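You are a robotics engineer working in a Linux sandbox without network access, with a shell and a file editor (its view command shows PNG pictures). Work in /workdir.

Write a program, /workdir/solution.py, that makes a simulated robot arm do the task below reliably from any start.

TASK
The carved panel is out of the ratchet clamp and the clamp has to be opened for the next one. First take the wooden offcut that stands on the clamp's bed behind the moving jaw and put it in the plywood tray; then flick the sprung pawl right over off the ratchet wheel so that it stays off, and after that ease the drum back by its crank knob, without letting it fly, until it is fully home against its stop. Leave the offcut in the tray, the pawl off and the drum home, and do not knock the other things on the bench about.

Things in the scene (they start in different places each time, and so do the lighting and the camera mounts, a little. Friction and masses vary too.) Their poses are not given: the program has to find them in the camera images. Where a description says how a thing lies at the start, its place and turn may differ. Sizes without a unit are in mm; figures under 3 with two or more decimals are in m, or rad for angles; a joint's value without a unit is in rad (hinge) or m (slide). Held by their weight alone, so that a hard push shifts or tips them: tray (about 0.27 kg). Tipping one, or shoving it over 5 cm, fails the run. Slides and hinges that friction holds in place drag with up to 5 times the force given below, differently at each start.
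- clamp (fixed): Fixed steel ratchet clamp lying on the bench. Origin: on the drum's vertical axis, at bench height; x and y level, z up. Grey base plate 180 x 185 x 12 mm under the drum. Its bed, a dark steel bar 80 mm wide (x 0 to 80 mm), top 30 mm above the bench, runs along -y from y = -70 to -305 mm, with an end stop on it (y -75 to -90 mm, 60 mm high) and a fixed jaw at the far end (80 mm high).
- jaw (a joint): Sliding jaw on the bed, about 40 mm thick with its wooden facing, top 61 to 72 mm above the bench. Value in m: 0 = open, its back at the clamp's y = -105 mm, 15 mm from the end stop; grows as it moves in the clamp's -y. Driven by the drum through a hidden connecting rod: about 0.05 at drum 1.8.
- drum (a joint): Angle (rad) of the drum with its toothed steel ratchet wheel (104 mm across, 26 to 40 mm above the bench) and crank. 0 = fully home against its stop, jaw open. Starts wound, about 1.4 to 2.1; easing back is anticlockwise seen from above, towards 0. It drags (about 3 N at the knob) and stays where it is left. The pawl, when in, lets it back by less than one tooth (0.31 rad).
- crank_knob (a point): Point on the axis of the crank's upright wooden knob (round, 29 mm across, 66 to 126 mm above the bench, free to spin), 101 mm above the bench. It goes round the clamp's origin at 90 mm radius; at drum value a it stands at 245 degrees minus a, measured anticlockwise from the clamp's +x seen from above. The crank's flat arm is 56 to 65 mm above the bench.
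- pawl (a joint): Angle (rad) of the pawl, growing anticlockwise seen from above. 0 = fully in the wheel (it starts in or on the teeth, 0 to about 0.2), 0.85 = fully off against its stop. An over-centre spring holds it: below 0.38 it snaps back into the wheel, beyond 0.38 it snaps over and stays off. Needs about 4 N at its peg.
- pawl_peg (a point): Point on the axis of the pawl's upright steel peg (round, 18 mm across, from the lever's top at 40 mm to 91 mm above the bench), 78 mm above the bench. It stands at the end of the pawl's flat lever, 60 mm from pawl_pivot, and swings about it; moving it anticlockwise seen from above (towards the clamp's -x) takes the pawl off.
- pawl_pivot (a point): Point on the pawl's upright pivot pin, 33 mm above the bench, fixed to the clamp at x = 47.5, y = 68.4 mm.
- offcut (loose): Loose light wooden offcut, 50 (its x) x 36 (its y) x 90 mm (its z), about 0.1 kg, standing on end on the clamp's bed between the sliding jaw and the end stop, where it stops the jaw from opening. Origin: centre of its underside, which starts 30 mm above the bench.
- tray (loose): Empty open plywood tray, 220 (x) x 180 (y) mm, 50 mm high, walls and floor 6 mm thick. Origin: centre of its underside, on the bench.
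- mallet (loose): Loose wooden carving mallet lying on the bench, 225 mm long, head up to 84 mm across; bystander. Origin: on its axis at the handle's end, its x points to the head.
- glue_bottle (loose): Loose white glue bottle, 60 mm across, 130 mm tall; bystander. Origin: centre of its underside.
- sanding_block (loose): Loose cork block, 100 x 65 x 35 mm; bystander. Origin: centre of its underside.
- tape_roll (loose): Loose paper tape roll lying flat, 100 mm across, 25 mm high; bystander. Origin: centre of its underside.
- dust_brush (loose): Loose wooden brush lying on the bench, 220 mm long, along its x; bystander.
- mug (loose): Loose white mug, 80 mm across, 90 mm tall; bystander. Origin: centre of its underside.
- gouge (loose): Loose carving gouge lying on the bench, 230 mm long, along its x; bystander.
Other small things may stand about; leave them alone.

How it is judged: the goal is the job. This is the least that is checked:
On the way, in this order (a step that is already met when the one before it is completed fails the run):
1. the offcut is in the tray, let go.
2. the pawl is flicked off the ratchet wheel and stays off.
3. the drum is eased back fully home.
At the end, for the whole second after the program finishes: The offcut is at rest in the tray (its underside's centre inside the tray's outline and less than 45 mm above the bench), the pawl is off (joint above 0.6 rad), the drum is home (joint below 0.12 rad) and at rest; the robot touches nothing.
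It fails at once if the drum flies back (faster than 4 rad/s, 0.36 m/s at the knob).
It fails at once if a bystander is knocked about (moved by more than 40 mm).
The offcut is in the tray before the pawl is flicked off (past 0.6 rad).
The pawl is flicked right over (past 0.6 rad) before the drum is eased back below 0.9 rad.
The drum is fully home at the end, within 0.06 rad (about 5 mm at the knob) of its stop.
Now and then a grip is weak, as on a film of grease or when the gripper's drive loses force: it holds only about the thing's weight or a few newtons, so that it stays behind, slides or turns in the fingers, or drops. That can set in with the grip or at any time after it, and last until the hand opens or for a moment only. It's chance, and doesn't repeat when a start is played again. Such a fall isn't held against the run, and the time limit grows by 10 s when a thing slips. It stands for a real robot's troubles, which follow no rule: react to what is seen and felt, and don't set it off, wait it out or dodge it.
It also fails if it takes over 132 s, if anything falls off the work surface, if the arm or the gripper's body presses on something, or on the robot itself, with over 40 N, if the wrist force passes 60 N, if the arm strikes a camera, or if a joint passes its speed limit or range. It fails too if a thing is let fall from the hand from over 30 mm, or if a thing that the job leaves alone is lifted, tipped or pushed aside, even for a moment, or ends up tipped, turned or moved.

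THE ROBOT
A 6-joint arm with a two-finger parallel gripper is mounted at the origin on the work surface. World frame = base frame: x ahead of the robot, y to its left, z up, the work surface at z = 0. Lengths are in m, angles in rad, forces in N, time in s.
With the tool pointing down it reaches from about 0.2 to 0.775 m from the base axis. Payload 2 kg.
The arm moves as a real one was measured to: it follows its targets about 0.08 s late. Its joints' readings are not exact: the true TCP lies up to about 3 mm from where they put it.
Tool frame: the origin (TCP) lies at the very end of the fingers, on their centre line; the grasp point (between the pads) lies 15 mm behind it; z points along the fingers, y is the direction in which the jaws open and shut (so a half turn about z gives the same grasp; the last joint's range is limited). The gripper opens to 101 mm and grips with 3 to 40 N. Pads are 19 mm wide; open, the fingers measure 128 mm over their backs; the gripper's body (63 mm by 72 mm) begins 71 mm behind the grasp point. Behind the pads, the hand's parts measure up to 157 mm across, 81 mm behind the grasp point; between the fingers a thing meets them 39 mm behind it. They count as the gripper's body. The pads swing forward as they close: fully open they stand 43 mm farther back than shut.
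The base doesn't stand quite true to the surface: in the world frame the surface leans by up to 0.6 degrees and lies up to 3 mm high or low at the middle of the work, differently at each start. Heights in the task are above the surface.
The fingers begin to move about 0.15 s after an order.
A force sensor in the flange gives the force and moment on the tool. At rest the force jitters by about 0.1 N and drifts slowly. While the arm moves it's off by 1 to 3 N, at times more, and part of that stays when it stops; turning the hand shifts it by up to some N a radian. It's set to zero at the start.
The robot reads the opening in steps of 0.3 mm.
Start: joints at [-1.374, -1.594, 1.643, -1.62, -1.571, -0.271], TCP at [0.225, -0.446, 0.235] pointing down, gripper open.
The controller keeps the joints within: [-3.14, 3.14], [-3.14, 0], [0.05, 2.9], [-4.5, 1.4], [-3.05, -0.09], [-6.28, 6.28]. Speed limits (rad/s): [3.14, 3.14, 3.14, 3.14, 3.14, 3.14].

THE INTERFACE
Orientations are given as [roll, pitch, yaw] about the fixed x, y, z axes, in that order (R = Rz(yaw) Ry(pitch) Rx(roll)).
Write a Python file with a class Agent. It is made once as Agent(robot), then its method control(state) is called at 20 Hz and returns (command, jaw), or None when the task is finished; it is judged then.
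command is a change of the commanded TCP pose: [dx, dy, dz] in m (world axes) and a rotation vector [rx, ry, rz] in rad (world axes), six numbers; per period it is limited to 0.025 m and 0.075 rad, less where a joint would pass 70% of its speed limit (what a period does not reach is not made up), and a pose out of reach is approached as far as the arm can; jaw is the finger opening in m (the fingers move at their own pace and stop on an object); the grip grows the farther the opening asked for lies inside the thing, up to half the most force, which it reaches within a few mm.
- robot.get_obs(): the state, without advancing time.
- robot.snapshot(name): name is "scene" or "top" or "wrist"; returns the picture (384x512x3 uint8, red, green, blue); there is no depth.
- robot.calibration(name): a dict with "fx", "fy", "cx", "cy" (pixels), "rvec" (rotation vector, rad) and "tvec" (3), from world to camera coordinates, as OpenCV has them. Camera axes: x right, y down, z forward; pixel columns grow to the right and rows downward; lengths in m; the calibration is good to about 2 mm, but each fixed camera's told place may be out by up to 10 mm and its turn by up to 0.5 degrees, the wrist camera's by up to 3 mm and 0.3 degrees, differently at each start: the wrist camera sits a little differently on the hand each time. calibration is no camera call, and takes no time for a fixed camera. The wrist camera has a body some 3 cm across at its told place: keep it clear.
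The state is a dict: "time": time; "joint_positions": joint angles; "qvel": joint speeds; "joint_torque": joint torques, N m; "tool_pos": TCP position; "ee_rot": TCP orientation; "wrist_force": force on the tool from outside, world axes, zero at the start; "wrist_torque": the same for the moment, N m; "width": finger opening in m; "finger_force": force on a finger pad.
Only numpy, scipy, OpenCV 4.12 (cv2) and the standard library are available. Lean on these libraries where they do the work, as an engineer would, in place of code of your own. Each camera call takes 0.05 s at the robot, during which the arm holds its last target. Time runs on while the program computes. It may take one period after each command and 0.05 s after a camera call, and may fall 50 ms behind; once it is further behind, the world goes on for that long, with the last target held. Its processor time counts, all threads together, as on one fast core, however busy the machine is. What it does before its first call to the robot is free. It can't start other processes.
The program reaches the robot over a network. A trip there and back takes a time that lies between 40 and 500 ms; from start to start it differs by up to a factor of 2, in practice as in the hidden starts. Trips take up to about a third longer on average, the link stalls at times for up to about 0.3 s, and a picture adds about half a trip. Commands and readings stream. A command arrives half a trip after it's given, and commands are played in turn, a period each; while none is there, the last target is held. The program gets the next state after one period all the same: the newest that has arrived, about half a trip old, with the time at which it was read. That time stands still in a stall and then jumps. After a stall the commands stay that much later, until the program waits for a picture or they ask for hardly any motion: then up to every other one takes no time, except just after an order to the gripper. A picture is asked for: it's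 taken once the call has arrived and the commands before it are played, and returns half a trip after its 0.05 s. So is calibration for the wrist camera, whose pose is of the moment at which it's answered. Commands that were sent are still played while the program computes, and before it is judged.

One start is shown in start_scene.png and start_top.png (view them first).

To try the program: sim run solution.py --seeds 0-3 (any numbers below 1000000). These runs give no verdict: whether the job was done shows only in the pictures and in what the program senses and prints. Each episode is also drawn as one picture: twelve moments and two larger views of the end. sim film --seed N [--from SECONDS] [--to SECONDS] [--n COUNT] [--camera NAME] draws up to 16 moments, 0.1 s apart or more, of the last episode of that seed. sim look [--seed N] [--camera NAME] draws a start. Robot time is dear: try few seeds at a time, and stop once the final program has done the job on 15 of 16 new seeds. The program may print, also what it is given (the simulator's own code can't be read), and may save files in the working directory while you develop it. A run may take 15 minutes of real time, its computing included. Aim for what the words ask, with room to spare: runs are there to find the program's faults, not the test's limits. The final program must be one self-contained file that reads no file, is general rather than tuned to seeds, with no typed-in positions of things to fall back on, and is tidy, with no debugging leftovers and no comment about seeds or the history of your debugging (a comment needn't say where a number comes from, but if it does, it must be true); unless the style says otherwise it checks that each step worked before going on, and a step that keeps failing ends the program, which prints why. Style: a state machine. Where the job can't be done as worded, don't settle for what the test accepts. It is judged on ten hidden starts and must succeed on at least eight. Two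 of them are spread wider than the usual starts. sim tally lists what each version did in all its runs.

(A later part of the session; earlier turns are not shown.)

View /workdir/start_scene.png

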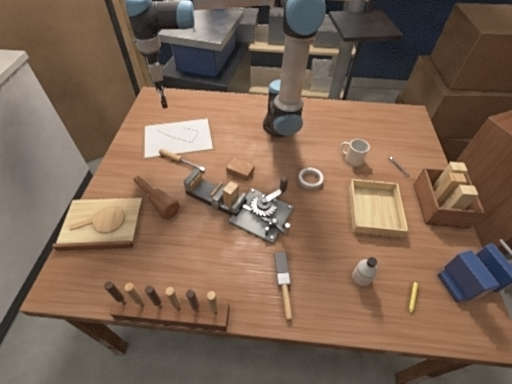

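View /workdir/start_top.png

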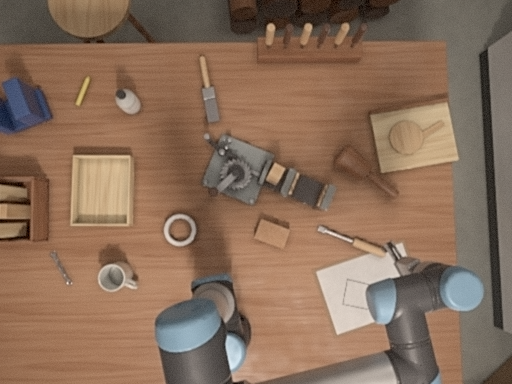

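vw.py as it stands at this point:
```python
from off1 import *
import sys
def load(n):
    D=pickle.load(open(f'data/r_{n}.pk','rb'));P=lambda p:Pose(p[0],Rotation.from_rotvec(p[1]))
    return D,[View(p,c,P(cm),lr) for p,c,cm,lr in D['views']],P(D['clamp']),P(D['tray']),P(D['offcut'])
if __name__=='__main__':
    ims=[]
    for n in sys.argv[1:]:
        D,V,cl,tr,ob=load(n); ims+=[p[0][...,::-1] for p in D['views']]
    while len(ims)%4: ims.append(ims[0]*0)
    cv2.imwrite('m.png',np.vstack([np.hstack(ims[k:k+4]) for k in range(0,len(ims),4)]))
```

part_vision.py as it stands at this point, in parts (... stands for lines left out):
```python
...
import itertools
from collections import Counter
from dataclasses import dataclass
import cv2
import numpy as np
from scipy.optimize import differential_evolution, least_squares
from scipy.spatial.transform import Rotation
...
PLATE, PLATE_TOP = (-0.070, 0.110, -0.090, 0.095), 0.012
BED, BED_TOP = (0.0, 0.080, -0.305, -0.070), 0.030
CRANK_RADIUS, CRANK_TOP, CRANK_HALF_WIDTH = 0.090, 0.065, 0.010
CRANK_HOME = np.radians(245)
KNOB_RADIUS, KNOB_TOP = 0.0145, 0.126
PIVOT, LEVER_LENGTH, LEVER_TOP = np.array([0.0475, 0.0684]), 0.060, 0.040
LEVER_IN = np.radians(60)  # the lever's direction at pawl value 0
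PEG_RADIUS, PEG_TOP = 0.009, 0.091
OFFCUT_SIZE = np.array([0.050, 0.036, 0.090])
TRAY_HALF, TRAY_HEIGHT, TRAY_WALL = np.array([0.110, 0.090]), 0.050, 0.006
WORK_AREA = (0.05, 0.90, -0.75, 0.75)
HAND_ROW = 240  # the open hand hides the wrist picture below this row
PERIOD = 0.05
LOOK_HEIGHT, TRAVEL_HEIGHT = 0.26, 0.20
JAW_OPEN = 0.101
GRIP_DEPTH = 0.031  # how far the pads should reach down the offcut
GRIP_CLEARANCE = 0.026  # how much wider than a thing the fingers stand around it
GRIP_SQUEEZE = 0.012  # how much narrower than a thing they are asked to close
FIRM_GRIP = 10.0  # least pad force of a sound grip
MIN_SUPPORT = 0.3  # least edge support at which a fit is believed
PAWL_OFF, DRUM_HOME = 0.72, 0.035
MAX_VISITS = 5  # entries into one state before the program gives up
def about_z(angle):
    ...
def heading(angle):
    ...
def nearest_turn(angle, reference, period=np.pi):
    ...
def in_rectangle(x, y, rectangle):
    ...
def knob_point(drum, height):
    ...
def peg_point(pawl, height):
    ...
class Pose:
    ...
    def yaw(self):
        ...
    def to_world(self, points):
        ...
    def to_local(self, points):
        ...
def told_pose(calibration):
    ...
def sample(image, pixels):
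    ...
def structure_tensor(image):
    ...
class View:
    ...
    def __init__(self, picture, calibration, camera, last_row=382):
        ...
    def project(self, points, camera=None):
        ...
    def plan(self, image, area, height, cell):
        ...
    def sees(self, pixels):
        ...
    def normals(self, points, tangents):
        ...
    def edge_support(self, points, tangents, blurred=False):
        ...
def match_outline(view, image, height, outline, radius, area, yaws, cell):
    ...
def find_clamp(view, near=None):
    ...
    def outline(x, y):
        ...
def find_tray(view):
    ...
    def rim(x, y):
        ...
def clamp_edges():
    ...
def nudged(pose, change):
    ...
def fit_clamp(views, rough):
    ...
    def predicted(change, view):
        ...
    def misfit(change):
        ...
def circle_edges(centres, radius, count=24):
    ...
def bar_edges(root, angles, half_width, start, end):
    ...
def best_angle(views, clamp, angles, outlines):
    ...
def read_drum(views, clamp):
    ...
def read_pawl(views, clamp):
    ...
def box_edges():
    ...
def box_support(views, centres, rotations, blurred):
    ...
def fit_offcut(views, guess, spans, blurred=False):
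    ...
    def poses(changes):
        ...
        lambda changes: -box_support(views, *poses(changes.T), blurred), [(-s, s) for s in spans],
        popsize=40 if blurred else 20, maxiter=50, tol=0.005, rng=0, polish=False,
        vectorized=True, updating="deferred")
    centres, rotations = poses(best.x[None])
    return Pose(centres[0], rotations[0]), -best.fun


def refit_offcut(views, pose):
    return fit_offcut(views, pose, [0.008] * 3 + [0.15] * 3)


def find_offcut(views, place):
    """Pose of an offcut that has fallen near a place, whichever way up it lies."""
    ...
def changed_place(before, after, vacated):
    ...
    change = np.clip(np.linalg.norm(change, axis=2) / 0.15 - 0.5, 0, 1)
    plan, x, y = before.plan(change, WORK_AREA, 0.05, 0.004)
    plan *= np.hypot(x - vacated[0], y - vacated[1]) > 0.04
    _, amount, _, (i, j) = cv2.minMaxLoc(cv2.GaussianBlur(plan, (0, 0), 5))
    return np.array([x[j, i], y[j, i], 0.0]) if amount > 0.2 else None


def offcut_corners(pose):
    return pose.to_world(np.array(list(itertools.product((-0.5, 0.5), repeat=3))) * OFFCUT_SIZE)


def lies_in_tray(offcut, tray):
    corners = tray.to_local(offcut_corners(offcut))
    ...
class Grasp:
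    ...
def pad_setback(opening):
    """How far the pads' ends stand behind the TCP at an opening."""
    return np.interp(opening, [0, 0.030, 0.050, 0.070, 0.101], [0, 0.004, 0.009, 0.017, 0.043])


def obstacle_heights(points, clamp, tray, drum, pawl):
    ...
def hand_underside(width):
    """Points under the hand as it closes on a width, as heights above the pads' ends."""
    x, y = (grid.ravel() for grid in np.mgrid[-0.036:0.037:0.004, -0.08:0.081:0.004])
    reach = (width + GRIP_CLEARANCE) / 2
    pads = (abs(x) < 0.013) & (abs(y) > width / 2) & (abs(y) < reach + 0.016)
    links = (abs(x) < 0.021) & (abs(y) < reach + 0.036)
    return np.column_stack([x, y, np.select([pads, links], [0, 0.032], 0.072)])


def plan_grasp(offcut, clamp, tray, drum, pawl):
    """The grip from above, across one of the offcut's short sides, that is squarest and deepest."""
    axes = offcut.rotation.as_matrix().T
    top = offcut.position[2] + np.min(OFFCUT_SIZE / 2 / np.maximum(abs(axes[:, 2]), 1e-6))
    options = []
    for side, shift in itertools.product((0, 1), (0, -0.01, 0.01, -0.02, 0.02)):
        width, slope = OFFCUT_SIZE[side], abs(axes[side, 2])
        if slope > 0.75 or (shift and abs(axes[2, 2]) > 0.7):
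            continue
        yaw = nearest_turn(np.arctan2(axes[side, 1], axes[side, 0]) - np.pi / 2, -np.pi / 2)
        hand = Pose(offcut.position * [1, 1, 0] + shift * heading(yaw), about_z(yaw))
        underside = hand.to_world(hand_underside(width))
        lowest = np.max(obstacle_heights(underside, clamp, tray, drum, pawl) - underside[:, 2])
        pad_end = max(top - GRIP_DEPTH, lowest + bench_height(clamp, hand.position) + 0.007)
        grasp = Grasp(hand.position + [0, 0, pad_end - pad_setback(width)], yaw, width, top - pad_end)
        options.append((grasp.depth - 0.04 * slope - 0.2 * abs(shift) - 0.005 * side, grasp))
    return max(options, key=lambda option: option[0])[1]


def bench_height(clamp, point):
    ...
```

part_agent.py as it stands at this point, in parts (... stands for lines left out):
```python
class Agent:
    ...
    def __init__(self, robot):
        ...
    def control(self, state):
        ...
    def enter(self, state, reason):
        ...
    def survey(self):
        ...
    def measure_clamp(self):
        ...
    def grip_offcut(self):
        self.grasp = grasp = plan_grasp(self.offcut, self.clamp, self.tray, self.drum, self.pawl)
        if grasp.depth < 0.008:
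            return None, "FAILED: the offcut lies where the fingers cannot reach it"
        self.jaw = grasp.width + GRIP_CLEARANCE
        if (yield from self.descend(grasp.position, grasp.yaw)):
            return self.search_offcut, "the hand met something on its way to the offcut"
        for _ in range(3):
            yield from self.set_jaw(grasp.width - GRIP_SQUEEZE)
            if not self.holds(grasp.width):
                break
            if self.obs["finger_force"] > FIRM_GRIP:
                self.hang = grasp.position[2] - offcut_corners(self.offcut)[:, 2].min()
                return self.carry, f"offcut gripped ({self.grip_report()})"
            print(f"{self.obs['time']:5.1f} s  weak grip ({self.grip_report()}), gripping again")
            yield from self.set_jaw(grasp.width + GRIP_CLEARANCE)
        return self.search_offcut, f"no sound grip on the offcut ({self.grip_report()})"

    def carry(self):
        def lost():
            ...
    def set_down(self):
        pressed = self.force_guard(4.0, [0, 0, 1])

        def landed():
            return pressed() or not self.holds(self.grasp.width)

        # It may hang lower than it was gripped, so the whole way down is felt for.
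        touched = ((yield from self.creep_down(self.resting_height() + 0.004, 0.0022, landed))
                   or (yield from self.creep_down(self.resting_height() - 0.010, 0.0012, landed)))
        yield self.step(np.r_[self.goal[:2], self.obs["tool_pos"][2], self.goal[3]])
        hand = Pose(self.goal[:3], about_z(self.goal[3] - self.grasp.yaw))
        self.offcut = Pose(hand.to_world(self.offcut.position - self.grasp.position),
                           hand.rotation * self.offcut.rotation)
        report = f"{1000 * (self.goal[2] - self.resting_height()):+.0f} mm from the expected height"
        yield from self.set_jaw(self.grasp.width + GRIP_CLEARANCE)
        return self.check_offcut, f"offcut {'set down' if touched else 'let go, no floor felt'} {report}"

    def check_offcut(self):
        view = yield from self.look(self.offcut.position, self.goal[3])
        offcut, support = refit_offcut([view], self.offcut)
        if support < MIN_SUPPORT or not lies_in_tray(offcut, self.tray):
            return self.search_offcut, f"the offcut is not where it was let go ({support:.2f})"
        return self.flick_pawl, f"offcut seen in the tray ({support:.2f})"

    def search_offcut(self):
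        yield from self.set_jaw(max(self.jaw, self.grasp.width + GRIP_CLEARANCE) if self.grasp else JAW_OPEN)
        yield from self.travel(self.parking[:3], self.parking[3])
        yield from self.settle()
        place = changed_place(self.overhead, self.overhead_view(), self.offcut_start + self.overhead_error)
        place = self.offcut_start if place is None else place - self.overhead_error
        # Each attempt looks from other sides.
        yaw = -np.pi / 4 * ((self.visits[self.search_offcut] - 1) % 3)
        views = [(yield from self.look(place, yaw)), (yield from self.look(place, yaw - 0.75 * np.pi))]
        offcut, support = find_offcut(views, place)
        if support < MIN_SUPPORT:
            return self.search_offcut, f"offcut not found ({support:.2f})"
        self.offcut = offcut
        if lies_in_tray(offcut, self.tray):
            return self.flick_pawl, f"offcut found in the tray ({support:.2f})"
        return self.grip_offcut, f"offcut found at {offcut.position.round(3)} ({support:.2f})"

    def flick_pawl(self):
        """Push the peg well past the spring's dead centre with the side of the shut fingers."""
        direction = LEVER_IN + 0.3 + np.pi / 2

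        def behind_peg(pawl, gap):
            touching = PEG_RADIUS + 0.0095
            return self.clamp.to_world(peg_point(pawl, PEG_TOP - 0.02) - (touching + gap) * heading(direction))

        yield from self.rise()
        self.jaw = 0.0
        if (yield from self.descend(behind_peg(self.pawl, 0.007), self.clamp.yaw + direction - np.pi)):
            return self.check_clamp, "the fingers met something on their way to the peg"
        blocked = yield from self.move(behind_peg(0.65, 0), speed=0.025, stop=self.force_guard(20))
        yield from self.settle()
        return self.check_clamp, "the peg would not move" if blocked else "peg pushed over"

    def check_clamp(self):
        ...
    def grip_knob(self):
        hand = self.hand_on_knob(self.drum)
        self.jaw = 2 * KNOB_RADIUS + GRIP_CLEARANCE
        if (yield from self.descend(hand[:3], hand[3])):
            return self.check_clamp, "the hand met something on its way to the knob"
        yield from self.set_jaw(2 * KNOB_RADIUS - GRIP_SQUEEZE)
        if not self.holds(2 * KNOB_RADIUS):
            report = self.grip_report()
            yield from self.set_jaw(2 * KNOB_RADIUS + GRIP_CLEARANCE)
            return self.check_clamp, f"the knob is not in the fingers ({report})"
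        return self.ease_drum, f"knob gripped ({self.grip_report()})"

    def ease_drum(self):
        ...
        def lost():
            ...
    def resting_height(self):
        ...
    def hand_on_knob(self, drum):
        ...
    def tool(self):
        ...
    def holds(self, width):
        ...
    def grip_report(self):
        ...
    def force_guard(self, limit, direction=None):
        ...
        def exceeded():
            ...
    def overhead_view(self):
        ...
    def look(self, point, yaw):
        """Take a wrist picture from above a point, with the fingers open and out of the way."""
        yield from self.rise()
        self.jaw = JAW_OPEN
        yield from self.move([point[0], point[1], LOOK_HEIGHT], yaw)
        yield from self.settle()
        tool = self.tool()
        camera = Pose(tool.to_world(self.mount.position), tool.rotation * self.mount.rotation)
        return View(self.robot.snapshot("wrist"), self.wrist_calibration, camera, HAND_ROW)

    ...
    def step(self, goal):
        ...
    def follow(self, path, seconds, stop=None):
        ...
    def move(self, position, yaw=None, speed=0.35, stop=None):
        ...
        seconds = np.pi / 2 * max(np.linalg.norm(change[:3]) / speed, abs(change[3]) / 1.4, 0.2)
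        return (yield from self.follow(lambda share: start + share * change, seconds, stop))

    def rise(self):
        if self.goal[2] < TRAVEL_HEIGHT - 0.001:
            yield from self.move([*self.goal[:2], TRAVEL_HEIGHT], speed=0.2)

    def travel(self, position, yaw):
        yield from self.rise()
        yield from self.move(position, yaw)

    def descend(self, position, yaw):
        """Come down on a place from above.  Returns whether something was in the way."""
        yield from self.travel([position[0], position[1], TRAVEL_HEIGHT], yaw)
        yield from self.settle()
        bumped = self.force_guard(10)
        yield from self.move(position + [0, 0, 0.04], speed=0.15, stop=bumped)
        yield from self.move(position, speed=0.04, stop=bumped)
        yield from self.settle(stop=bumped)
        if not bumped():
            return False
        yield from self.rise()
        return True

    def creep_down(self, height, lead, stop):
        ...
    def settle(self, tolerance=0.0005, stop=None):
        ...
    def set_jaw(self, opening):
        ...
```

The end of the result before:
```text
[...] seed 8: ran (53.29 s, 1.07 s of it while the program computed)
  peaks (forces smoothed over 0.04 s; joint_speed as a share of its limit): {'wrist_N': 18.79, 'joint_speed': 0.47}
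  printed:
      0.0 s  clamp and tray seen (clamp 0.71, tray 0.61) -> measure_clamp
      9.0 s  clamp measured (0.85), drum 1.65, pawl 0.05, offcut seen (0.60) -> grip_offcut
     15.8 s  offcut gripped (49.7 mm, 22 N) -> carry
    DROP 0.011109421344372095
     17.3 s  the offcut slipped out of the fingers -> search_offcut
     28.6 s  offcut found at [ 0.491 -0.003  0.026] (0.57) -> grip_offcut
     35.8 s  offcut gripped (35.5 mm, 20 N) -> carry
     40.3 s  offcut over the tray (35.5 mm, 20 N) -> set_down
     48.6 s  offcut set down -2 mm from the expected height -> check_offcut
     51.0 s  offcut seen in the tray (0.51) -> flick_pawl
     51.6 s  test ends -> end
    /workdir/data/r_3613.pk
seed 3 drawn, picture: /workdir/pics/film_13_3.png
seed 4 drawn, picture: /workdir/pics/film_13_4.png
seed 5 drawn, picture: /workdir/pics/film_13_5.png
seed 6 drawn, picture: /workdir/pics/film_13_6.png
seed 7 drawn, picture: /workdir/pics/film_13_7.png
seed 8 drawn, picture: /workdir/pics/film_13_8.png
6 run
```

```bash
cd /workdir; cat > t2.py <<'E'
from vw import *
rows=[]
for n in sys.argv[1:]:
    D,V,cl,tr,ob=load(n)
    pl=np.r_[[l for l in D['log'] if l[4]==5][0][0]['tool_pos'][:2],0]
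    p,s=find_offcut(V[4:6],pl);print(n,pl,p.position.round(4),p.rotation.as_matrix()[2].round(2),s,plan_grasp(p,cl,tr,1.8,.1),tr.to_local(p.position))
    S=[(p.to_world(boxpts()),(255,0,0)),(tr.to_world([[a*.11,b*.09,.05] for a in np.linspace(-1,1,5) for b in (-1,1)]),(0,255,0))]
    rows.append(np.hstack([D['views'][3][0][:300,:,::-1]]+[draw(v,S,1)[:300] for v in V[4:6]]+[draw(V[-1],S[1:],1)[:300]]))
cv2.imwrite('m.png',np.vstack(rows))
E
python3 t2.py 3404 3625 3353 3454 3509 3613
```

View /workdir/m.png

```text
3404 [ 0.67837937 -0.00544146  0.        ] [0.71   0.0206 0.0467] [-0.03 -0.04  1.  ] 0.700752399868206 Grasp(position=array([0.7099666 , 0.0205518 , 0.05176663]), yaw=np.float64(-0.7220451787031321), width=np.float64(0.05), depth=np.float64(0.031)) [ 0.13556039 -0.35399745  0.03875672]
3625 [ 0.4770728  -0.17929853  0.        ] [ 0.4636 -0.1914  0.0181] [-0.14  0.98 -0.1 ] 0.6303594948346275 Grasp(position=array([ 0.46355762, -0.19141456, -0.00282405]), yaw=np.float64(-0.18853425917715394), width=np.float64(0.05), depth=np.float64(0.030195547824752922)) [-0.14144808 -0.5294286   0.01790697]
3353 [0.4294957  0.19177253 0.        ] [0.4264 0.1955 0.0241] [-0.05  0.99  0.12] 0.5889472397569722 Grasp(position=array([0.41639011, 0.19528996, 0.01551644]), yaw=np.float64(-3.1245138846466256), width=np.float64(0.05), depth=np.float64(0.017750595426155227)) [-0.07522303 -0.15259288  0.02020382]
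3454 [0.41465272 0.18384945 0.        ] [0.4167 0.1915 0.022 ] [-0.11  0.99 -0.02] 0.7845274298360049 Grasp(position=array([0.4167028 , 0.19147842, 0.05079214]), yaw=np.float64(-3.0616325740837773), width=np.float64(0.05), depth=np.float64(-0.019643185164802034)) [-0.04403785 -0.11428366  0.01865092]
3509 [0.69297865 0.02391501 0.        ] [0.7115 0.0272 0.029 ] [-1.   -0.02 -0.04] 0.6411903013716477 Grasp(position=array([0.71148639, 0.02723528, 0.01752594]), yaw=np.float64(-0.22905804028903853), width=np.float64(0.036), depth=np.float64(0.031)) [ 0.14591373 -0.39685621  0.02339659]
3613 [4.88353835e-01 5.00409876e-05 0.00000000e+00] [ 0.4891 -0.0044  0.0252] [-1.    0.02  0.02] 0.5723691410048042 Grasp(position=array([ 0.48912217, -0.00442639,  0.01368015]), yaw=np.float64(-2.8849988620002716), width=np.float64(0.036), depth=np.float64(0.031)) [ 0.17996687 -0.32743481  0.02693008]
```

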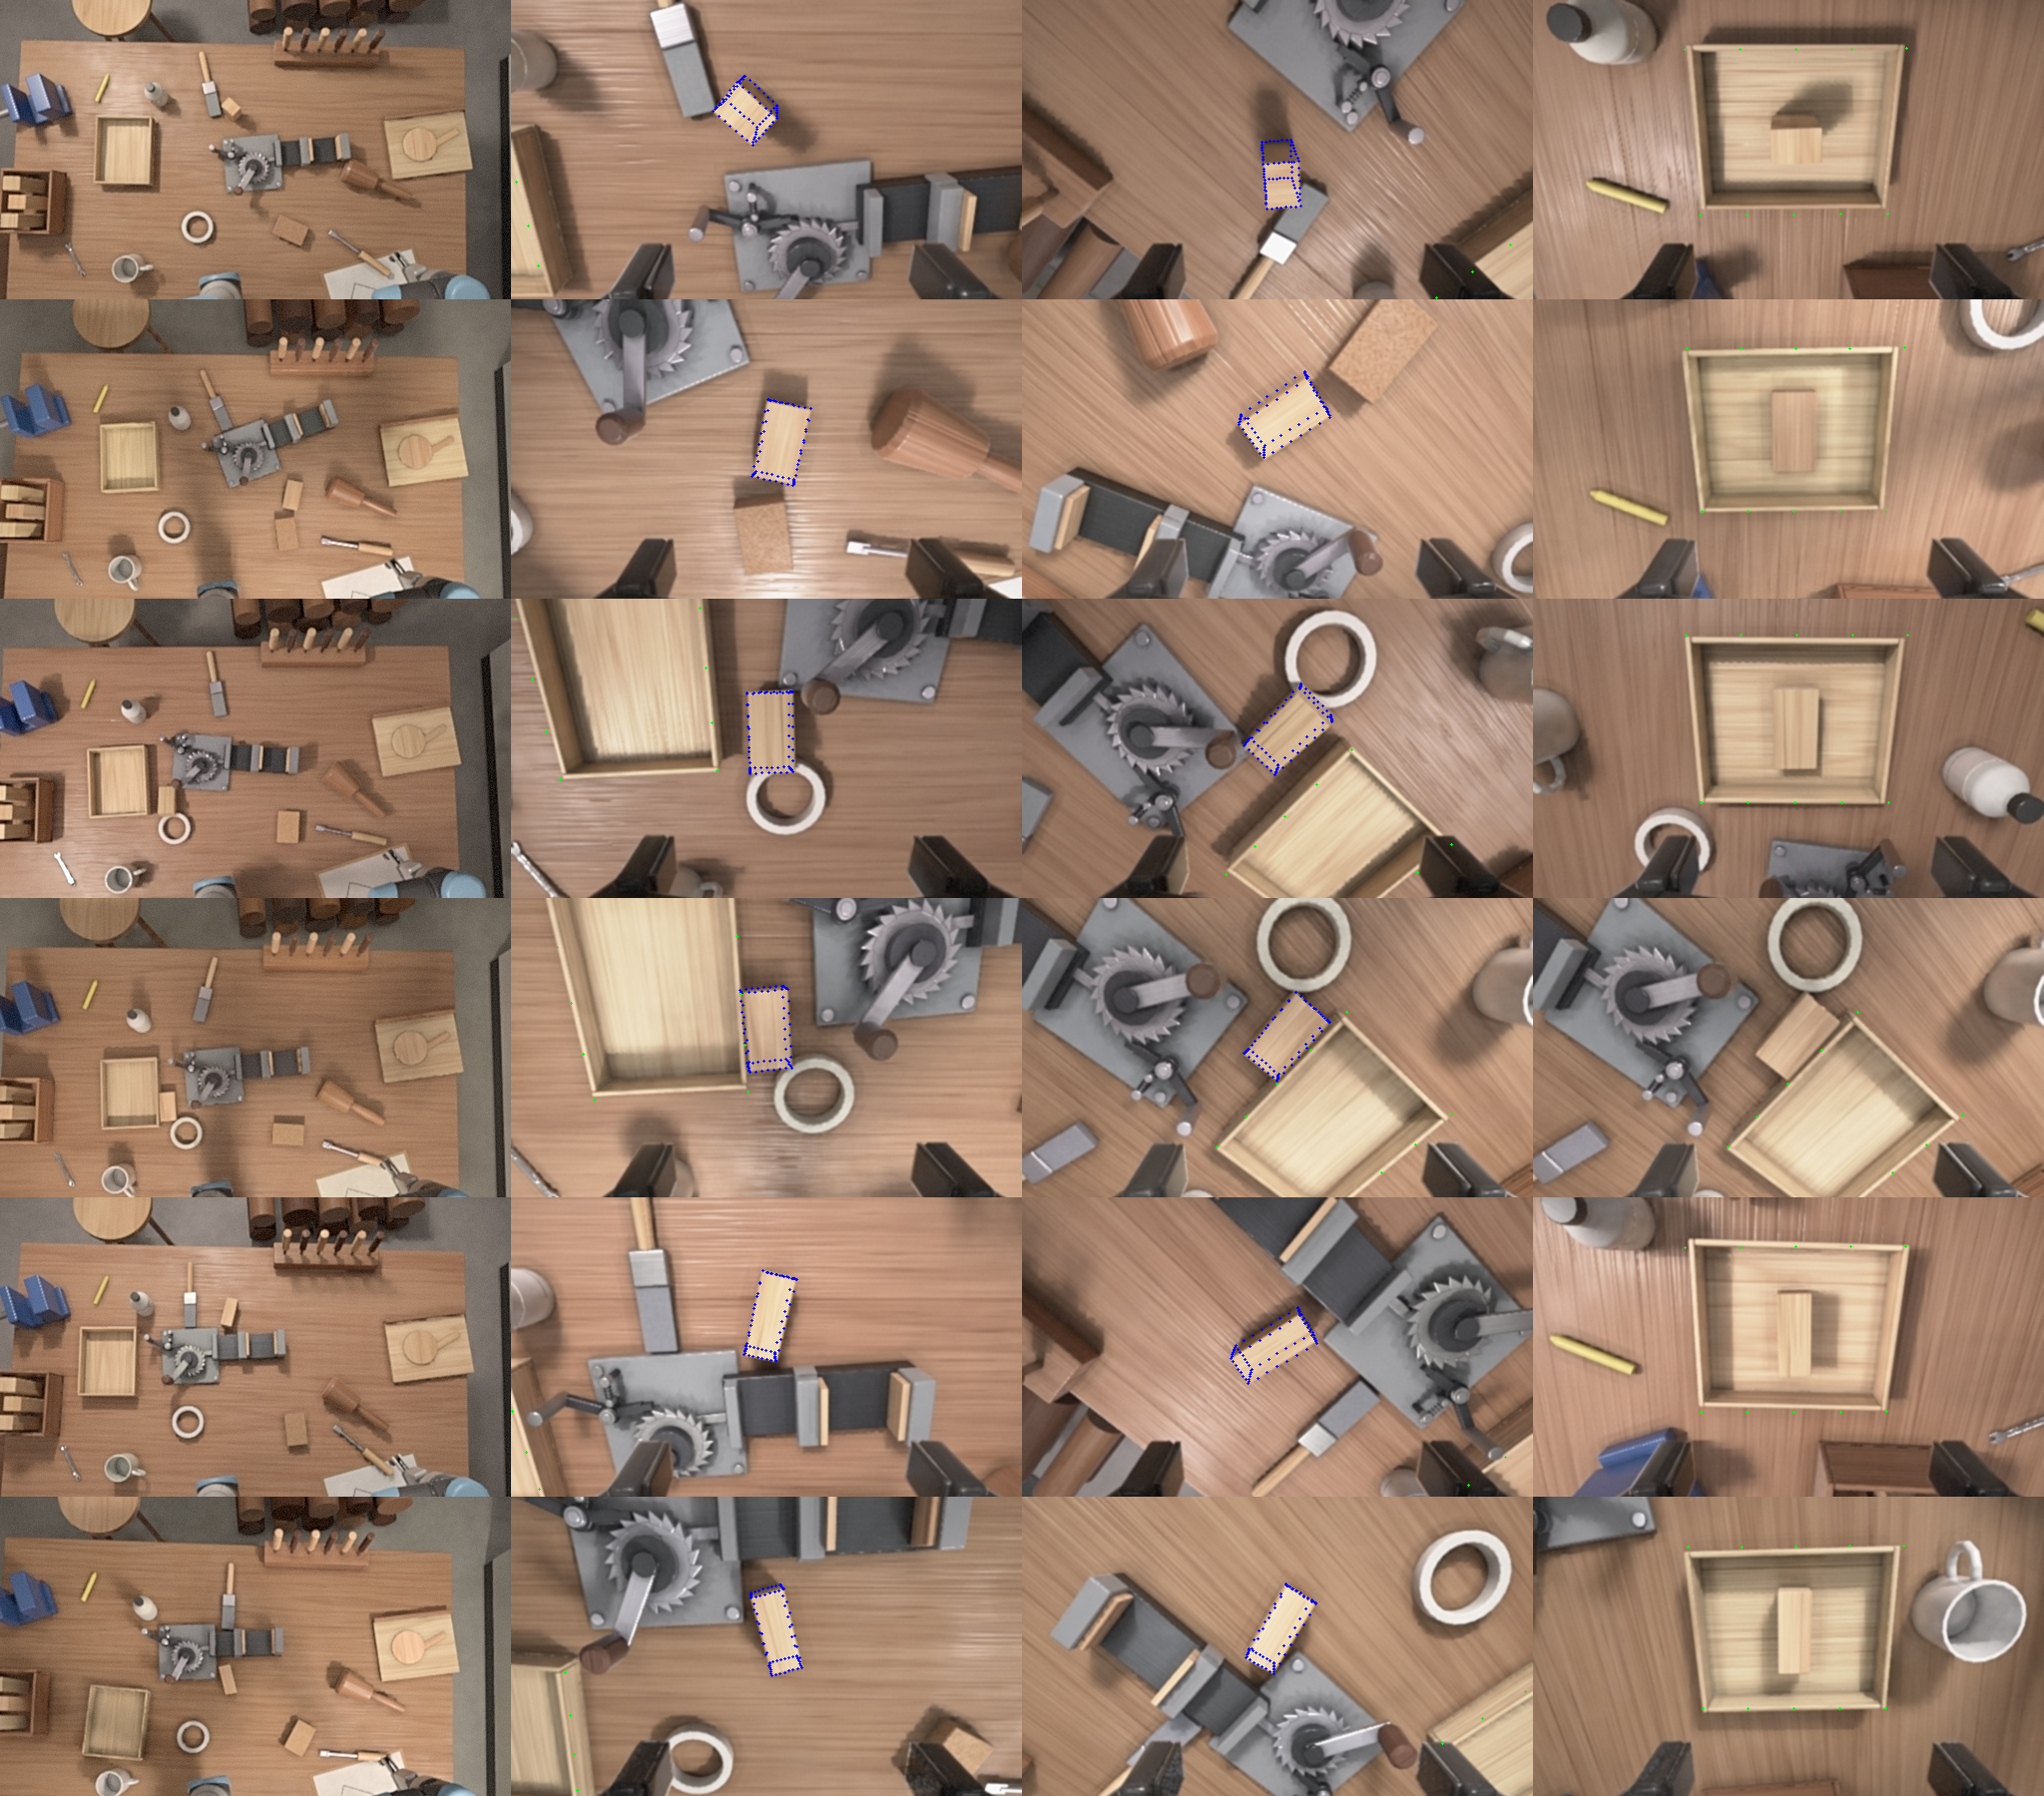

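```bash
cd /workdir; python3 - <<'E'
s=open('part_vision.py').read()
a=s.index("def refit_offcut");b=s.index("def offcut_corners")
s=s[:a]+'''def levelled(pose):
    """The pose, tilted so that its most nearly vertical axis is vertical."""
    axes = pose.rotation.as_matrix().T
    axis = axes[abs(axes[:, 2]).argmax()]
    tilt, _ = Rotation.align_vectors([0, 0, np.sign(axis[2])], axis)
    return Pose(pose.position, tilt * pose.rotation)


def refit_flat(views, pose):
    return fit_offcut(views, levelled(pose), [0.012, 0.012, 0.012, 0.01, 0.01, 0.25])


def find_offcut(views, place):
    """Pose of an offcut that has fallen near a place, whichever way up it lies."""
    flat, leaning = [], []
    for side_up in Rotation.from_euler("xy", [[0, 0], [90, 0], [0, 90]], degrees=True):
        guess = Pose(np.array([place[0], place[1], 0.060]), side_up)
        rough, _ = fit_offcut(views, guess, [0.05, 0.05, 0.047, 0.7, 0.7, 1.7], blurred=True)
        flat.append(refit_flat(views, rough))
        leaning.append(fit_offcut(views, rough, [0.010] * 3 + [0.25] * 3))
    flat, leaning = (max(fits, key=lambda fit: fit[1]) for fits in (flat, leaning))
    leaning = fit_offcut(views, leaning[0], [0.004] * 3 + [0.1] * 3)
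    return flat if flat[1] > 0.9 * leaning[1] else leaning


def whereabouts(before, after, start):
    """Where the offcut has gone from its start, by what has changed between two overhead pictures."""
    change = np.log(after.colour + 30) - np.log(before.colour + 30)
    change -= np.median(change, axis=(0, 1))
    maybe_shadow = change.max(axis=2) < 0
    change = np.clip(np.linalg.norm(change, axis=2) / 0.12 - 0.5, 0, 1) * np.where(maybe_shadow, 0.4, 1)
    plan, x, y = before.plan(change.astype(np.float32), WORK_AREA, 0.05, 0.004)
    from_start = np.hypot(x - start[0], y - start[1])
    _, amount, _, (i, j) = cv2.minMaxLoc(cv2.GaussianBlur(plan * (from_start > 0.045), (0, 0), 5))
    if amount < 0.3 and plan[from_start < 0.02].mean() < 0.25 or amount < 0.08:
        return start
    return np.array([x[j, i], y[j, i], 0.0])


'''+s[b:]
s=s.replace('''    return np.interp(opening, [0, 0.030, 0.050, 0.070, 0.101], [0, 0.004, 0.009, 0.017, 0.043])''','''    link = 0.055
    return link - np.sqrt(link ** 2 - (opening / 2 + 0.0032) ** 2)


def opening_around(width):
    return min(width + GRIP_CLEARANCE, JAW_OPEN)''')
s=s.replace("reach = (width + GRIP_CLEARANCE) / 2","reach = opening_around(width) / 2").replace("[0, 0.032], 0.072)","[0, 0.032], 0.080 - pad_setback(width))")
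s=s.replace("across one of the offcut's short sides, that is squarest and deepest","across one of the offcut's sides, that is squarest and deepest")
s=s.replace("itertools.product((0, 1), (0, -0.01","itertools.product(range(3), (0, -0.01")
s=s.replace("if slope > 0.75 or (shift and abs(axes[2, 2]) > 0.7):","if slope > 0.75 or (shift and (side == 2 or abs(axes[2, 2]) > 0.7)):")
s=s.replace('''        pad_end = max(top - GRIP_DEPTH, lowest''','''        depth = min(GRIP_DEPTH, 0.044 - pad_setback(width))  # keeps the palm off the offcut
        pad_end = max(top - depth, lowest''').replace("- 0.005 * side, grasp","- 0.002 * side, grasp")
open('part_vision.py','w').write(s)
s=open('part_agent.py').read()
s=s.replace("self.jaw = grasp.width + GRIP_CLEARANCE","self.jaw = opening_around(grasp.width)").replace("set_jaw(grasp.width + GRIP_CLEARANCE)","set_jaw(opening_around(grasp.width))")
s=s.replace('''        yield from self.set_jaw(max(self.jaw, self.grasp.width + GRIP_CLEARANCE) if self.grasp else JAW_OPEN)
''','''        if self.grasp is not None and self.jaw < self.grasp.width:
            yield from self.set_jaw(opening_around(self.grasp.width))
''')
s=s.replace("set_jaw(self.grasp.width + GRIP_CLEARANCE)","set_jaw(opening_around(self.grasp.width))").replace("2 * KNOB_RADIUS + GRIP_CLEARANCE","opening_around(2 * KNOB_RADIUS)")
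s=s.replace('''        place = changed_place(self.overhead, self.overhead_view(), self.offcut_start + self.overhead_error)
        place = self.offcut_start if place is None else place - self.overhead_error
''','''        start = self.offcut_start + self.overhead_error
        place = whereabouts(self.overhead, self.overhead_view(), start) - self.overhead_error
''')
s=s.replace('''        view = yield from self.look(self.offcut.position, self.goal[3])
        offcut, support = refit_offcut([view], self.offcut)
''','''        # Seen from straight above it hardly differs from the tray's floor; its sides do.
        yaw = self.goal[3]
        inward = heading(nearest_turn(yaw + np.pi / 2, np.arctan2(-self.goal[1], -self.goal[0])))
        view = yield from self.look(self.offcut.position + 0.09 * inward + 0.02 * heading(yaw), yaw)
        offcut, support = refit_flat([view], self.offcut)
''')
open('part_agent.py','w').write(s)
E
cat > t3.py <<'E'
from vw import *
rng=np.random.default_rng(1)
for n in (3404,3625,3353,3454,3509,3613):
    D,V,cl,tr,ob=load(n)
    pl=np.r_[[l for l in D['log'] if l[4]==5][0][0]['tool_pos'][:2],0]
    w=whereabouts(V[0],V[3],cl.to_world([.04,-.113,0]))
    print(n,pl.round(3),w.round(3))
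    for k in range(2):
        t=time.time();p,s=find_offcut(V[4:6],w+k*rng.uniform(-.015,.015,3));g=plan_grasp(p,cl,tr,1.8,.1)
        print('  ',p.position.round(4),p.rotation.as_matrix()[2].round(2),round(s,2),g.width,round(g.depth,3),round(time.time()-t,1))
for n in (3627,3440,3378):
    D,V,cl,tr,ob=load(n)
    p,s=find_offcut(V[1:3],ob.position+[.01,.02,0]);print(p.position-ob.position,s)
E
python3 t3.py
```

```text
3404 [ 0.678 -0.005  0.   ] [ 0.51 -0.23  0.  ]
   [ 0.568  -0.2222  0.0114] [-0.76 -0.39  0.52] 0.11 0.09 0.002 5.0
   [ 0.5707 -0.2197  0.0175] [-0.42  0.72  0.55] 0.1 0.09 0.001 3.6
3625 [ 0.477 -0.179  0.   ] [ 0.466 -0.182  0.   ]
   [ 0.4646 -0.1888  0.0182] [0.01 1.   0.  ] 0.58 0.05 0.03 4.3
   [ 0.4646 -0.1888  0.0183] [0.01 1.   0.  ] 0.58 0.05 0.03 3.5
3353 [0.429 0.192 0.   ] [0.43  0.194 0.   ]
   [0.4265 0.1945 0.0299] [-0.03  0.96  0.28] 0.72 0.05 0.024 4.9
   [0.4248 0.2028 0.0225] [-0.96  0.06 -0.26] 0.58 0.036 0.024 3.3
3454 [0.415 0.184 0.   ] [0.414 0.186 0.   ]
   [0.4171 0.1899 0.0213] [-0.01  1.   -0.01] 0.75 0.09 0.011 4.2
   [0.4169 0.1899 0.0218] [-0.01  1.   -0.01] 0.75 0.09 0.012 3.3
3509 [0.693 0.024 0.   ] [0.51  0.018 0.   ]
   [0.5282 0.0298 0.0116] [0.22 0.45 0.87] 0.17 0.05 0.026 4.3
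   [0.5222 0.0313 0.0142] [-0.25  0.95 -0.18] 0.17 0.05 0.008 5.9
3613 [0.488 0.    0.   ] [ 0.49 -0.01  0.  ]
   [ 0.4891 -0.0046  0.0232] [-1.    0.01  0.01] 0.57 0.036 0.031 3.2
   [ 0.489  -0.0046  0.0239] [-1.    0.01  0.01] 0.57 0.036 0.031 3.4
[-0.00013675  0.00022959  0.0014366 ] 0.706270624097857
[ 1.55126093e-04 -1.36765292e-05 -5.12889157e-04] 0.6470972427573963
[ 3.77596563e-05 -3.20053527e-04  8.96455664e-04] 0.6294464636715545
```

```bash
cd /workdir; cat > t4.py <<'E'
from vw import *
rows=[]
for n in (3404,3509,3353):
    D,V,cl,tr,ob=load(n)
    c=np.log(V[3].colour+30)-np.log(V[0].colour+30);print(np.median(c,axis=(0,1)))
    rows.append(np.hstack([V[0].colour,V[3].colour,np.clip(128+c*400,0,255)])[...,::-1].astype('uint8'))
cv2.imwrite('m.png',np.vstack(rows))
E
python3 t4.py
```

View /workdir/m.png

```text
[0.00162888 0.00162101 0.00165987]
[0.00034666 0.0003593  0.00035381]
[0.00231838 0.00238752 0.002388  ]
```

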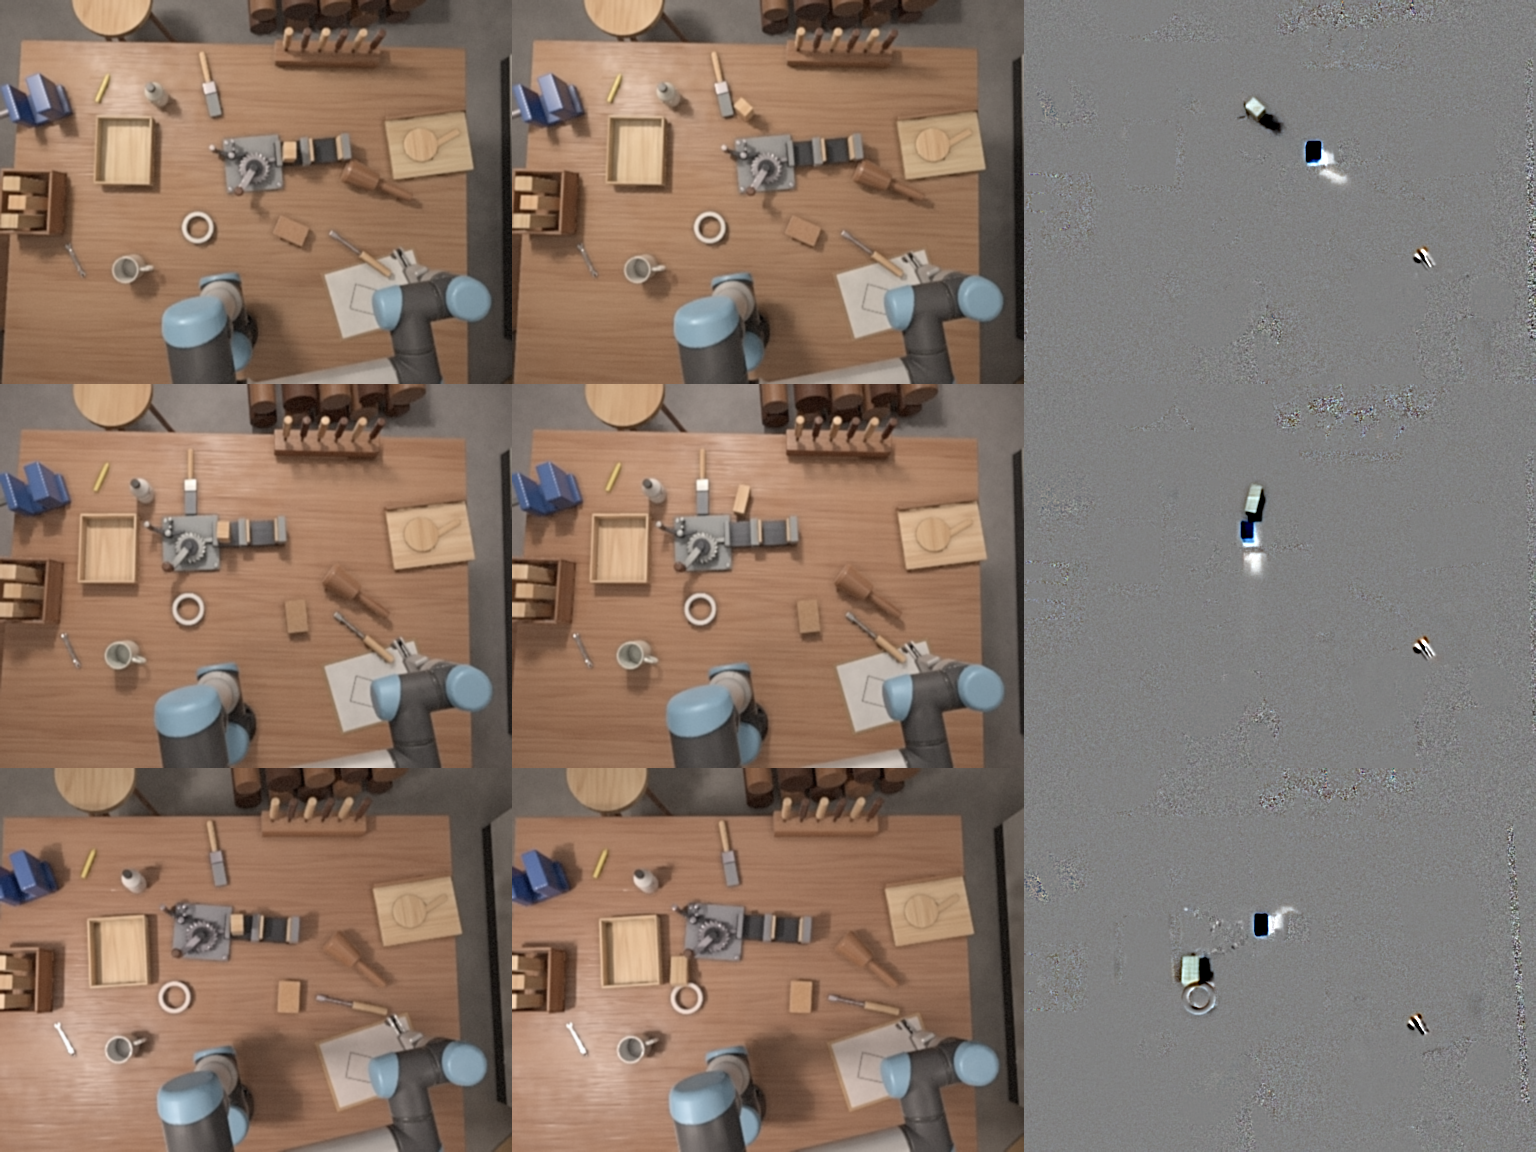

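```bash
cd /workdir; python3 - <<'E'
s=open('part_vision.py').read()
a=s.index("def whereabouts");b=s.index("def offcut_corners")
s=s[:a]+'''def likely_places(before, after, start):
    """Places to look for the offcut, best first, by what has changed between two overhead pictures."""
    change = np.linalg.norm(np.log(after.colour + 30) - np.log(before.colour + 30), axis=2)
    change = np.clip(change / 0.12 - 0.5, 0, 1)
    # Its old shadow has changed too, but only the thing itself brings new edges.
    old, new = (np.sqrt(view.structure[False][..., ::2].sum(axis=2)) for view in (before, after))
    new_edges = np.clip((new - old) / 0.05 - 0.5, 0, 1)
    scores, x, y = before.plan(cv2.GaussianBlur(change * new_edges, (0, 0), 7), WORK_AREA, 0.04, 0.004)
    places = [start]
    for _ in range(2):
        scores *= np.hypot(x - places[-1][0], y - places[-1][1]) > 0.05
        places.append(np.array([x.flat[scores.argmax()], y.flat[scores.argmax()], 0.0]))
    vacated = sample(cv2.blur(change, (7, 7)), before.project(start + [0, 0, 0.03])) > 0.6
    return [places[1], start, places[2]] if vacated else places


'''+s[b:]
s=s.replace('''    for side_up in Rotation.from_euler("xy", [[0, 0], [90, 0], [0, 90]], degrees=True):
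        guess = Pose(np.array([place[0], place[1], 0.060]), side_up)
        rough, _ = fit_offcut(views, guess, [0.05, 0.05, 0.047, 0.7, 0.7, 1.7], blurred=True)
''','''    for side_up, yaw in itertools.product(([0, 0], [90, 0], [0, 90]), (0, 90)):
        guess = Pose(np.array([place[0], place[1], 0.060]),
                     Rotation.from_euler("xyz", [*side_up, yaw], degrees=True))
        rough, _ = fit_offcut(views, guess, [0.045, 0.045, 0.047, 0.7, 0.7, 0.95], blurred=True)
''')
open('part_vision.py','w').write(s)
s=open('part_agent.py').read()
a=s.index("        yield from self.travel(self.parking");b=s.index("        self.offcut = offcut\n        if lies")
s=s[:a]+'''        yield from self.rise()
        self.jaw = JAW_OPEN
        yield from self.move(self.parking[:3], self.parking[3])
        yield from self.settle()
        # Each search looks from other sides than the one before.
        yaw = np.pi / 4 * (self.visits[self.search_offcut] % 3 - 1)
        for place in likely_places(self.overhead, self.overhead_view(), self.offcut_start + self.overhead_error):
            place = place - self.overhead_error
            views = [(yield from self.look(place, yaw)), (yield from self.look(place, yaw - 0.75 * np.pi))]
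            offcut, support = find_offcut(views, place)
            if support > MIN_SUPPORT:
                break
        else:
            return self.search_offcut, "offcut not found"
'''+s[b:]
s=s.replace('''    def travel(self, position, yaw):
        yield from self.rise()
        yield from self.move(position, yaw)

''','').replace("        yield from self.travel([position[0]","        yield from self.rise()\n        yield from self.move([position[0]")
open('part_agent.py','w').write(s)
E
sed -i 's/w=whereabouts(V\[0\],V\[3\],cl.to_world(\[.04,-.113,0\]))/W=likely_places(V[0],V[3],cl.to_world([.04,-.113,.075]));w=W[0]/; s/print(n,pl.round(3),w.round(3))/print(n,pl.round(3),np.round(W,3).tolist())/' t3.py; python3 t3.py
```

```text
3404 [ 0.678 -0.005  0.   ] [[0.69, -0.006, 0.0], [0.573, -0.162, 0.071], [0.714, 0.038, 0.0]]
   [0.7095 0.0225 0.0478] [ 0.01 -0.    1.  ] 0.7 0.05 0.031 6.6
   [0.7095 0.0226 0.0473] [ 0.01 -0.    1.  ] 0.71 0.05 0.031 6.6
3625 [ 0.477 -0.179  0.   ] [[0.498, -0.17, 0.0], [0.664, -0.138, 0.074], [0.238, -0.502, 0.0]]
   [ 0.4647 -0.1888  0.0188] [0.01 1.   0.01] 0.58 0.05 0.031 6.2
   [ 0.4646 -0.1888  0.0183] [0.01 1.   0.  ] 0.58 0.05 0.03 6.9
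3353 [0.429 0.192 0.   ] [[0.43, 0.154, 0.0], [0.565, -0.032, 0.069], [0.466, 0.19, 0.0]]
   [0.4268 0.1942 0.0304] [ 0.    0.96 -0.26] 0.72 0.05 0.025 7.8
   [0.4266 0.1944 0.0302] [ 0.03  0.96 -0.28] 0.72 0.05 0.025 7.5
3454 [0.415 0.184 0.   ] [[0.462, 0.178, 0.0], [0.548, -0.066, 0.076], [0.386, 0.154, 0.0]]
   [0.4172 0.1901 0.0218] [0.01 1.   0.01] 0.75 0.09 0.012 9.3
   [0.417  0.1899 0.0214] [0.01 1.   0.01] 0.75 0.09 0.012 9.9
3509 [0.693 0.024 0.   ] [[0.67, 0.018, 0.0], [0.598, 0.037, 0.075], [0.718, 0.002, 0.0]]
   [0.7113 0.0274 0.0283] [-1.   -0.01 -0.01] 0.62 0.036 0.031 8.7
   [0.7114 0.0274 0.0282] [-1.   -0.01 -0.01] 0.62 0.036 0.031 8.5
3613 [0.488 0.    0.   ] [[0.494, 0.01, 0.0], [0.605, 0.015, 0.073], [0.234, -0.526, 0.0]]
   [ 0.4891 -0.0046  0.0251] [-1.    0.01  0.01] 0.57 0.036 0.031 8.5
   [ 0.489  -0.0045  0.0243] [-1.    0.01  0.01] 0.57 0.036 0.031 7.3
[-5.45572098e-05  2.50080536e-04  2.10774328e-03] 0.7061894090901945
[ 5.90997012e-05 -1.03991171e-05  1.37499172e-05] 0.6471641987936345
[-2.45370534e-05 -2.66192176e-04  1.41292768e-03] 0.6294437969324939
```

```bash
cd /workdir; python3 - <<'E'
s=open('part_vision.py').read()
a=s.index("    change = np.linalg.norm(np.log(after");b=s.index("    places = [start]")
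s=s[:a]+'''    ratio = np.log(after.colour + 30) - np.log(before.colour + 30)
    change = np.clip(np.linalg.norm(ratio, axis=2) / 0.12 - 0.5, 0, 1)
    # Its new shadow only darkens, and the end of its old shadow brings no new edges.
    not_shadow = np.where(ratio.max(axis=2) < 0, 0.3 * change, change)
    old, new = (np.sqrt(view.structure[False][..., ::2].sum(axis=2)) for view in (before, after))
    new_edges = np.clip((new - old) / 0.04 - 0.4, 0, 1)
    likeness = cv2.GaussianBlur(not_shadow, (0, 0), 5) * cv2.GaussianBlur(new_edges, (0, 0), 10)
    scores, x, y = before.plan(likeness, WORK_AREA, 0.04, 0.004)
'''+s[b:]
open('part_vision.py','w').write(s)
E
sed 's/for k in range(2)/for k in range(0)/; /^for n in (3627/,$d' t3.py > t5.py; python3 t5.py; cat part_vision.py part_agent.py part_debug.py > dbg.py; sim run dbg.py --seeds 24-27
```

```text
3404 [ 0.678 -0.005  0.   ] [[0.718, 0.018, 0.0], [0.573, -0.162, 0.071], [0.522, -0.222, 0.0]]
3625 [ 0.477 -0.179  0.   ] [[0.474, -0.182, 0.0], [0.664, -0.138, 0.074], [0.426, -0.166, 0.0]]
3353 [0.429 0.192 0.   ] [[0.434, 0.19, 0.0], [0.565, -0.032, 0.069], [0.386, 0.206, 0.0]]
3454 [0.415 0.184 0.   ] [[0.434, 0.186, 0.0], [0.548, -0.066, 0.076], [0.386, 0.17, 0.0]]
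3509 [0.693 0.024 0.   ] [[0.698, 0.026, 0.0], [0.598, 0.037, 0.075], [0.53, 0.022, 0.0]]
3613 [0.488 0.    0.   ] [[0.494, -0.006, 0.0], [0.605, 0.015, 0.073], [0.446, -0.022, 0.0]]
seed 24: ran (70.18 s, 0.57 s of it while the program computed)
  peaks (forces smoothed over 0.04 s; joint_speed as a share of its limit): {'wrist_N': 44.14, 'joint_speed': 0.57}
  printed:
      0.0 s  clamp and tray seen (clamp 0.66, tray 0.36) -> measure_clamp
      8.2 s  clamp measured (0.83), drum 2.09, pawl 0.11, offcut seen (0.70) -> grip_offcut
     14.4 s  offcut gripped (49.7 mm, 21 N) -> carry
     19.0 s  offcut over the tray (49.7 mm, 20 N) -> set_down
     27.1 s  offcut set down -9 mm from the expected height -> check_offcut
     29.1 s  offcut seen in the tray (0.40) -> flick_pawl
     37.4 s  peg pushed over -> check_clamp
     39.5 s  the pawl is off, the drum is not home: pawl 0.80 (0.58), drum 2.090 (0.62) -> grip_knob
     44.9 s  knob gripped (28.4 mm, 18 N) -> ease_drum
     52.5 s  the crank jammed (28.4 mm, 21 N) -> check_clamp
     55.0 s  the pawl is off, the drum is not home: pawl 0.82 (0.57), drum 0.110 (0.68) -> grip_knob
     60.6 s  knob gripped (28.4 mm, 20 N) -> ease_drum
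     65.7 s  stop felt at -0.023 (28.4 mm, 22 N) -> check_clamp
     68.3 s  DONE: pawl 0.82 (0.57), drum 0.010 (0.66) -> end
    /workdir/data/r_3182.pk
seed 25: ran (59.24 s, 0.68 s of it while the program computed)
  peaks (forces smoothed over 0.04 s; joint_speed as a share of its limit): {'wrist_N': 22.13, 'joint_speed': 0.58}
  printed:
      0.0 s  clamp and tray seen (clamp 0.70, tray 0.53) -> measure_clamp
      8.7 s  clamp measured (0.86), drum 1.64, pawl 0.03, offcut seen (0.53) -> grip_offcut
     15.4 s  offcut gripped (49.7 mm, 20 N) -> carry
     20.0 s  offcut over the tray (49.7 mm, 20 N) -> set_down
     26.0 s  offcut set down +2 mm from the expected height -> check_offcut
     28.1 s  offcut seen in the tray (0.42) -> flick_pawl
     36.5 s  peg pushed over -> check_clamp
     38.7 s  the pawl is off, the drum is not home: pawl 0.84 (0.65), drum 1.625 (0.66) -> grip_knob
     44.1 s  knob gripped (28.4 mm, 18 N) -> ease_drum
     54.6 s  stop felt at -0.029 (28.4 mm, 19 N) -> check_clamp
     57.3 s  DONE: pawl 0.85 (0.66), drum -0.005 (0.60) -> end
    /workdir/data/r_3607.pk
seed 26: ran (60.18 s, 0.56 s of it while the program computed)
  peaks (forces smoothed over 0.04 s; joint_speed as a share of its limit): {'wrist_N': 25.65, 'joint_speed': 0.5}
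  printed:
      0.0 s  clamp and tray seen (clamp 0.68, tray 0.55) -> measure_clamp
      8.1 s  clamp measured (0.85), drum 2.07, pawl 0.13, offcut seen (0.74) -> grip_offcut
     14.3 s  offcut gripped (49.7 mm, 22 N) -> carry
     19.4 s  offcut over the tray (49.7 mm, 22 N) -> set_down
     25.7 s  offcut set down -0 mm from the expected height -> check_offcut
     27.8 s  offcut seen in the tray (0.38) -> flick_pawl
     36.2 s  peg pushed over -> check_clamp
     38.4 s  the pawl is off, the drum is not home: pawl 0.85 (0.65), drum 2.060 (0.58) -> grip_knob
     43.9 s  knob gripped (28.4 mm, 18 N) -> ease_drum
     55.6 s  stop felt at -0.023 (28.4 mm, 20 N) -> check_clamp
     58.4 s  DONE: pawl 0.86 (0.61), drum 0.020 (0.67) -> end
    /workdir/data/r_3540.pk
seed 27: ran (63.97 s, 0.5 s of it while the program computed)
  peaks (forces smoothed over 0.04 s; joint_speed as a share of its limit): {'wrist_N': 31.13, 'joint_speed': 0.53}
  printed:
      0.0 s  clamp and tray seen (clamp 0.69, tray 0.45) -> measure_clamp
      8.6 s  clamp measured (0.85), drum 2.11, pawl 0.12, offcut seen (0.64) -> grip_offcut
     15.4 s  offcut gripped (49.7 mm, 23 N) -> carry
     20.5 s  offcut over the tray (49.7 mm, 22 N) -> set_down
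     28.1 s  offcut set down -1 mm from the expected height -> check_offcut
     30.3 s  offcut seen in the tray (0.45) -> flick_pawl
     38.7 s  peg pushed over -> check_clamp
     40.9 s  the pawl is off, the drum is not home: pawl 0.81 (0.63), drum 2.095 (0.59) -> grip_knob
     46.9 s  knob gripped (28.4 mm, 18 N) -> ease_drum
     59.1 s  stop felt at -0.027 (28.4 mm, 20 N) -> check_clamp
     61.9 s  DONE: pawl 0.82 (0.63), drum 0.005 (0.59) -> end
    /workdir/data/r_3355.pk
seed 24 drawn, picture: /workdir/pics/film_17_24.png
seed 25 drawn, picture: /workdir/pics/film_17_25.png
seed 26 drawn, picture: /workdir/pics/film_17_26.png
seed 27 drawn, picture: /workdir/pics/film_17_27.png
4 run
```

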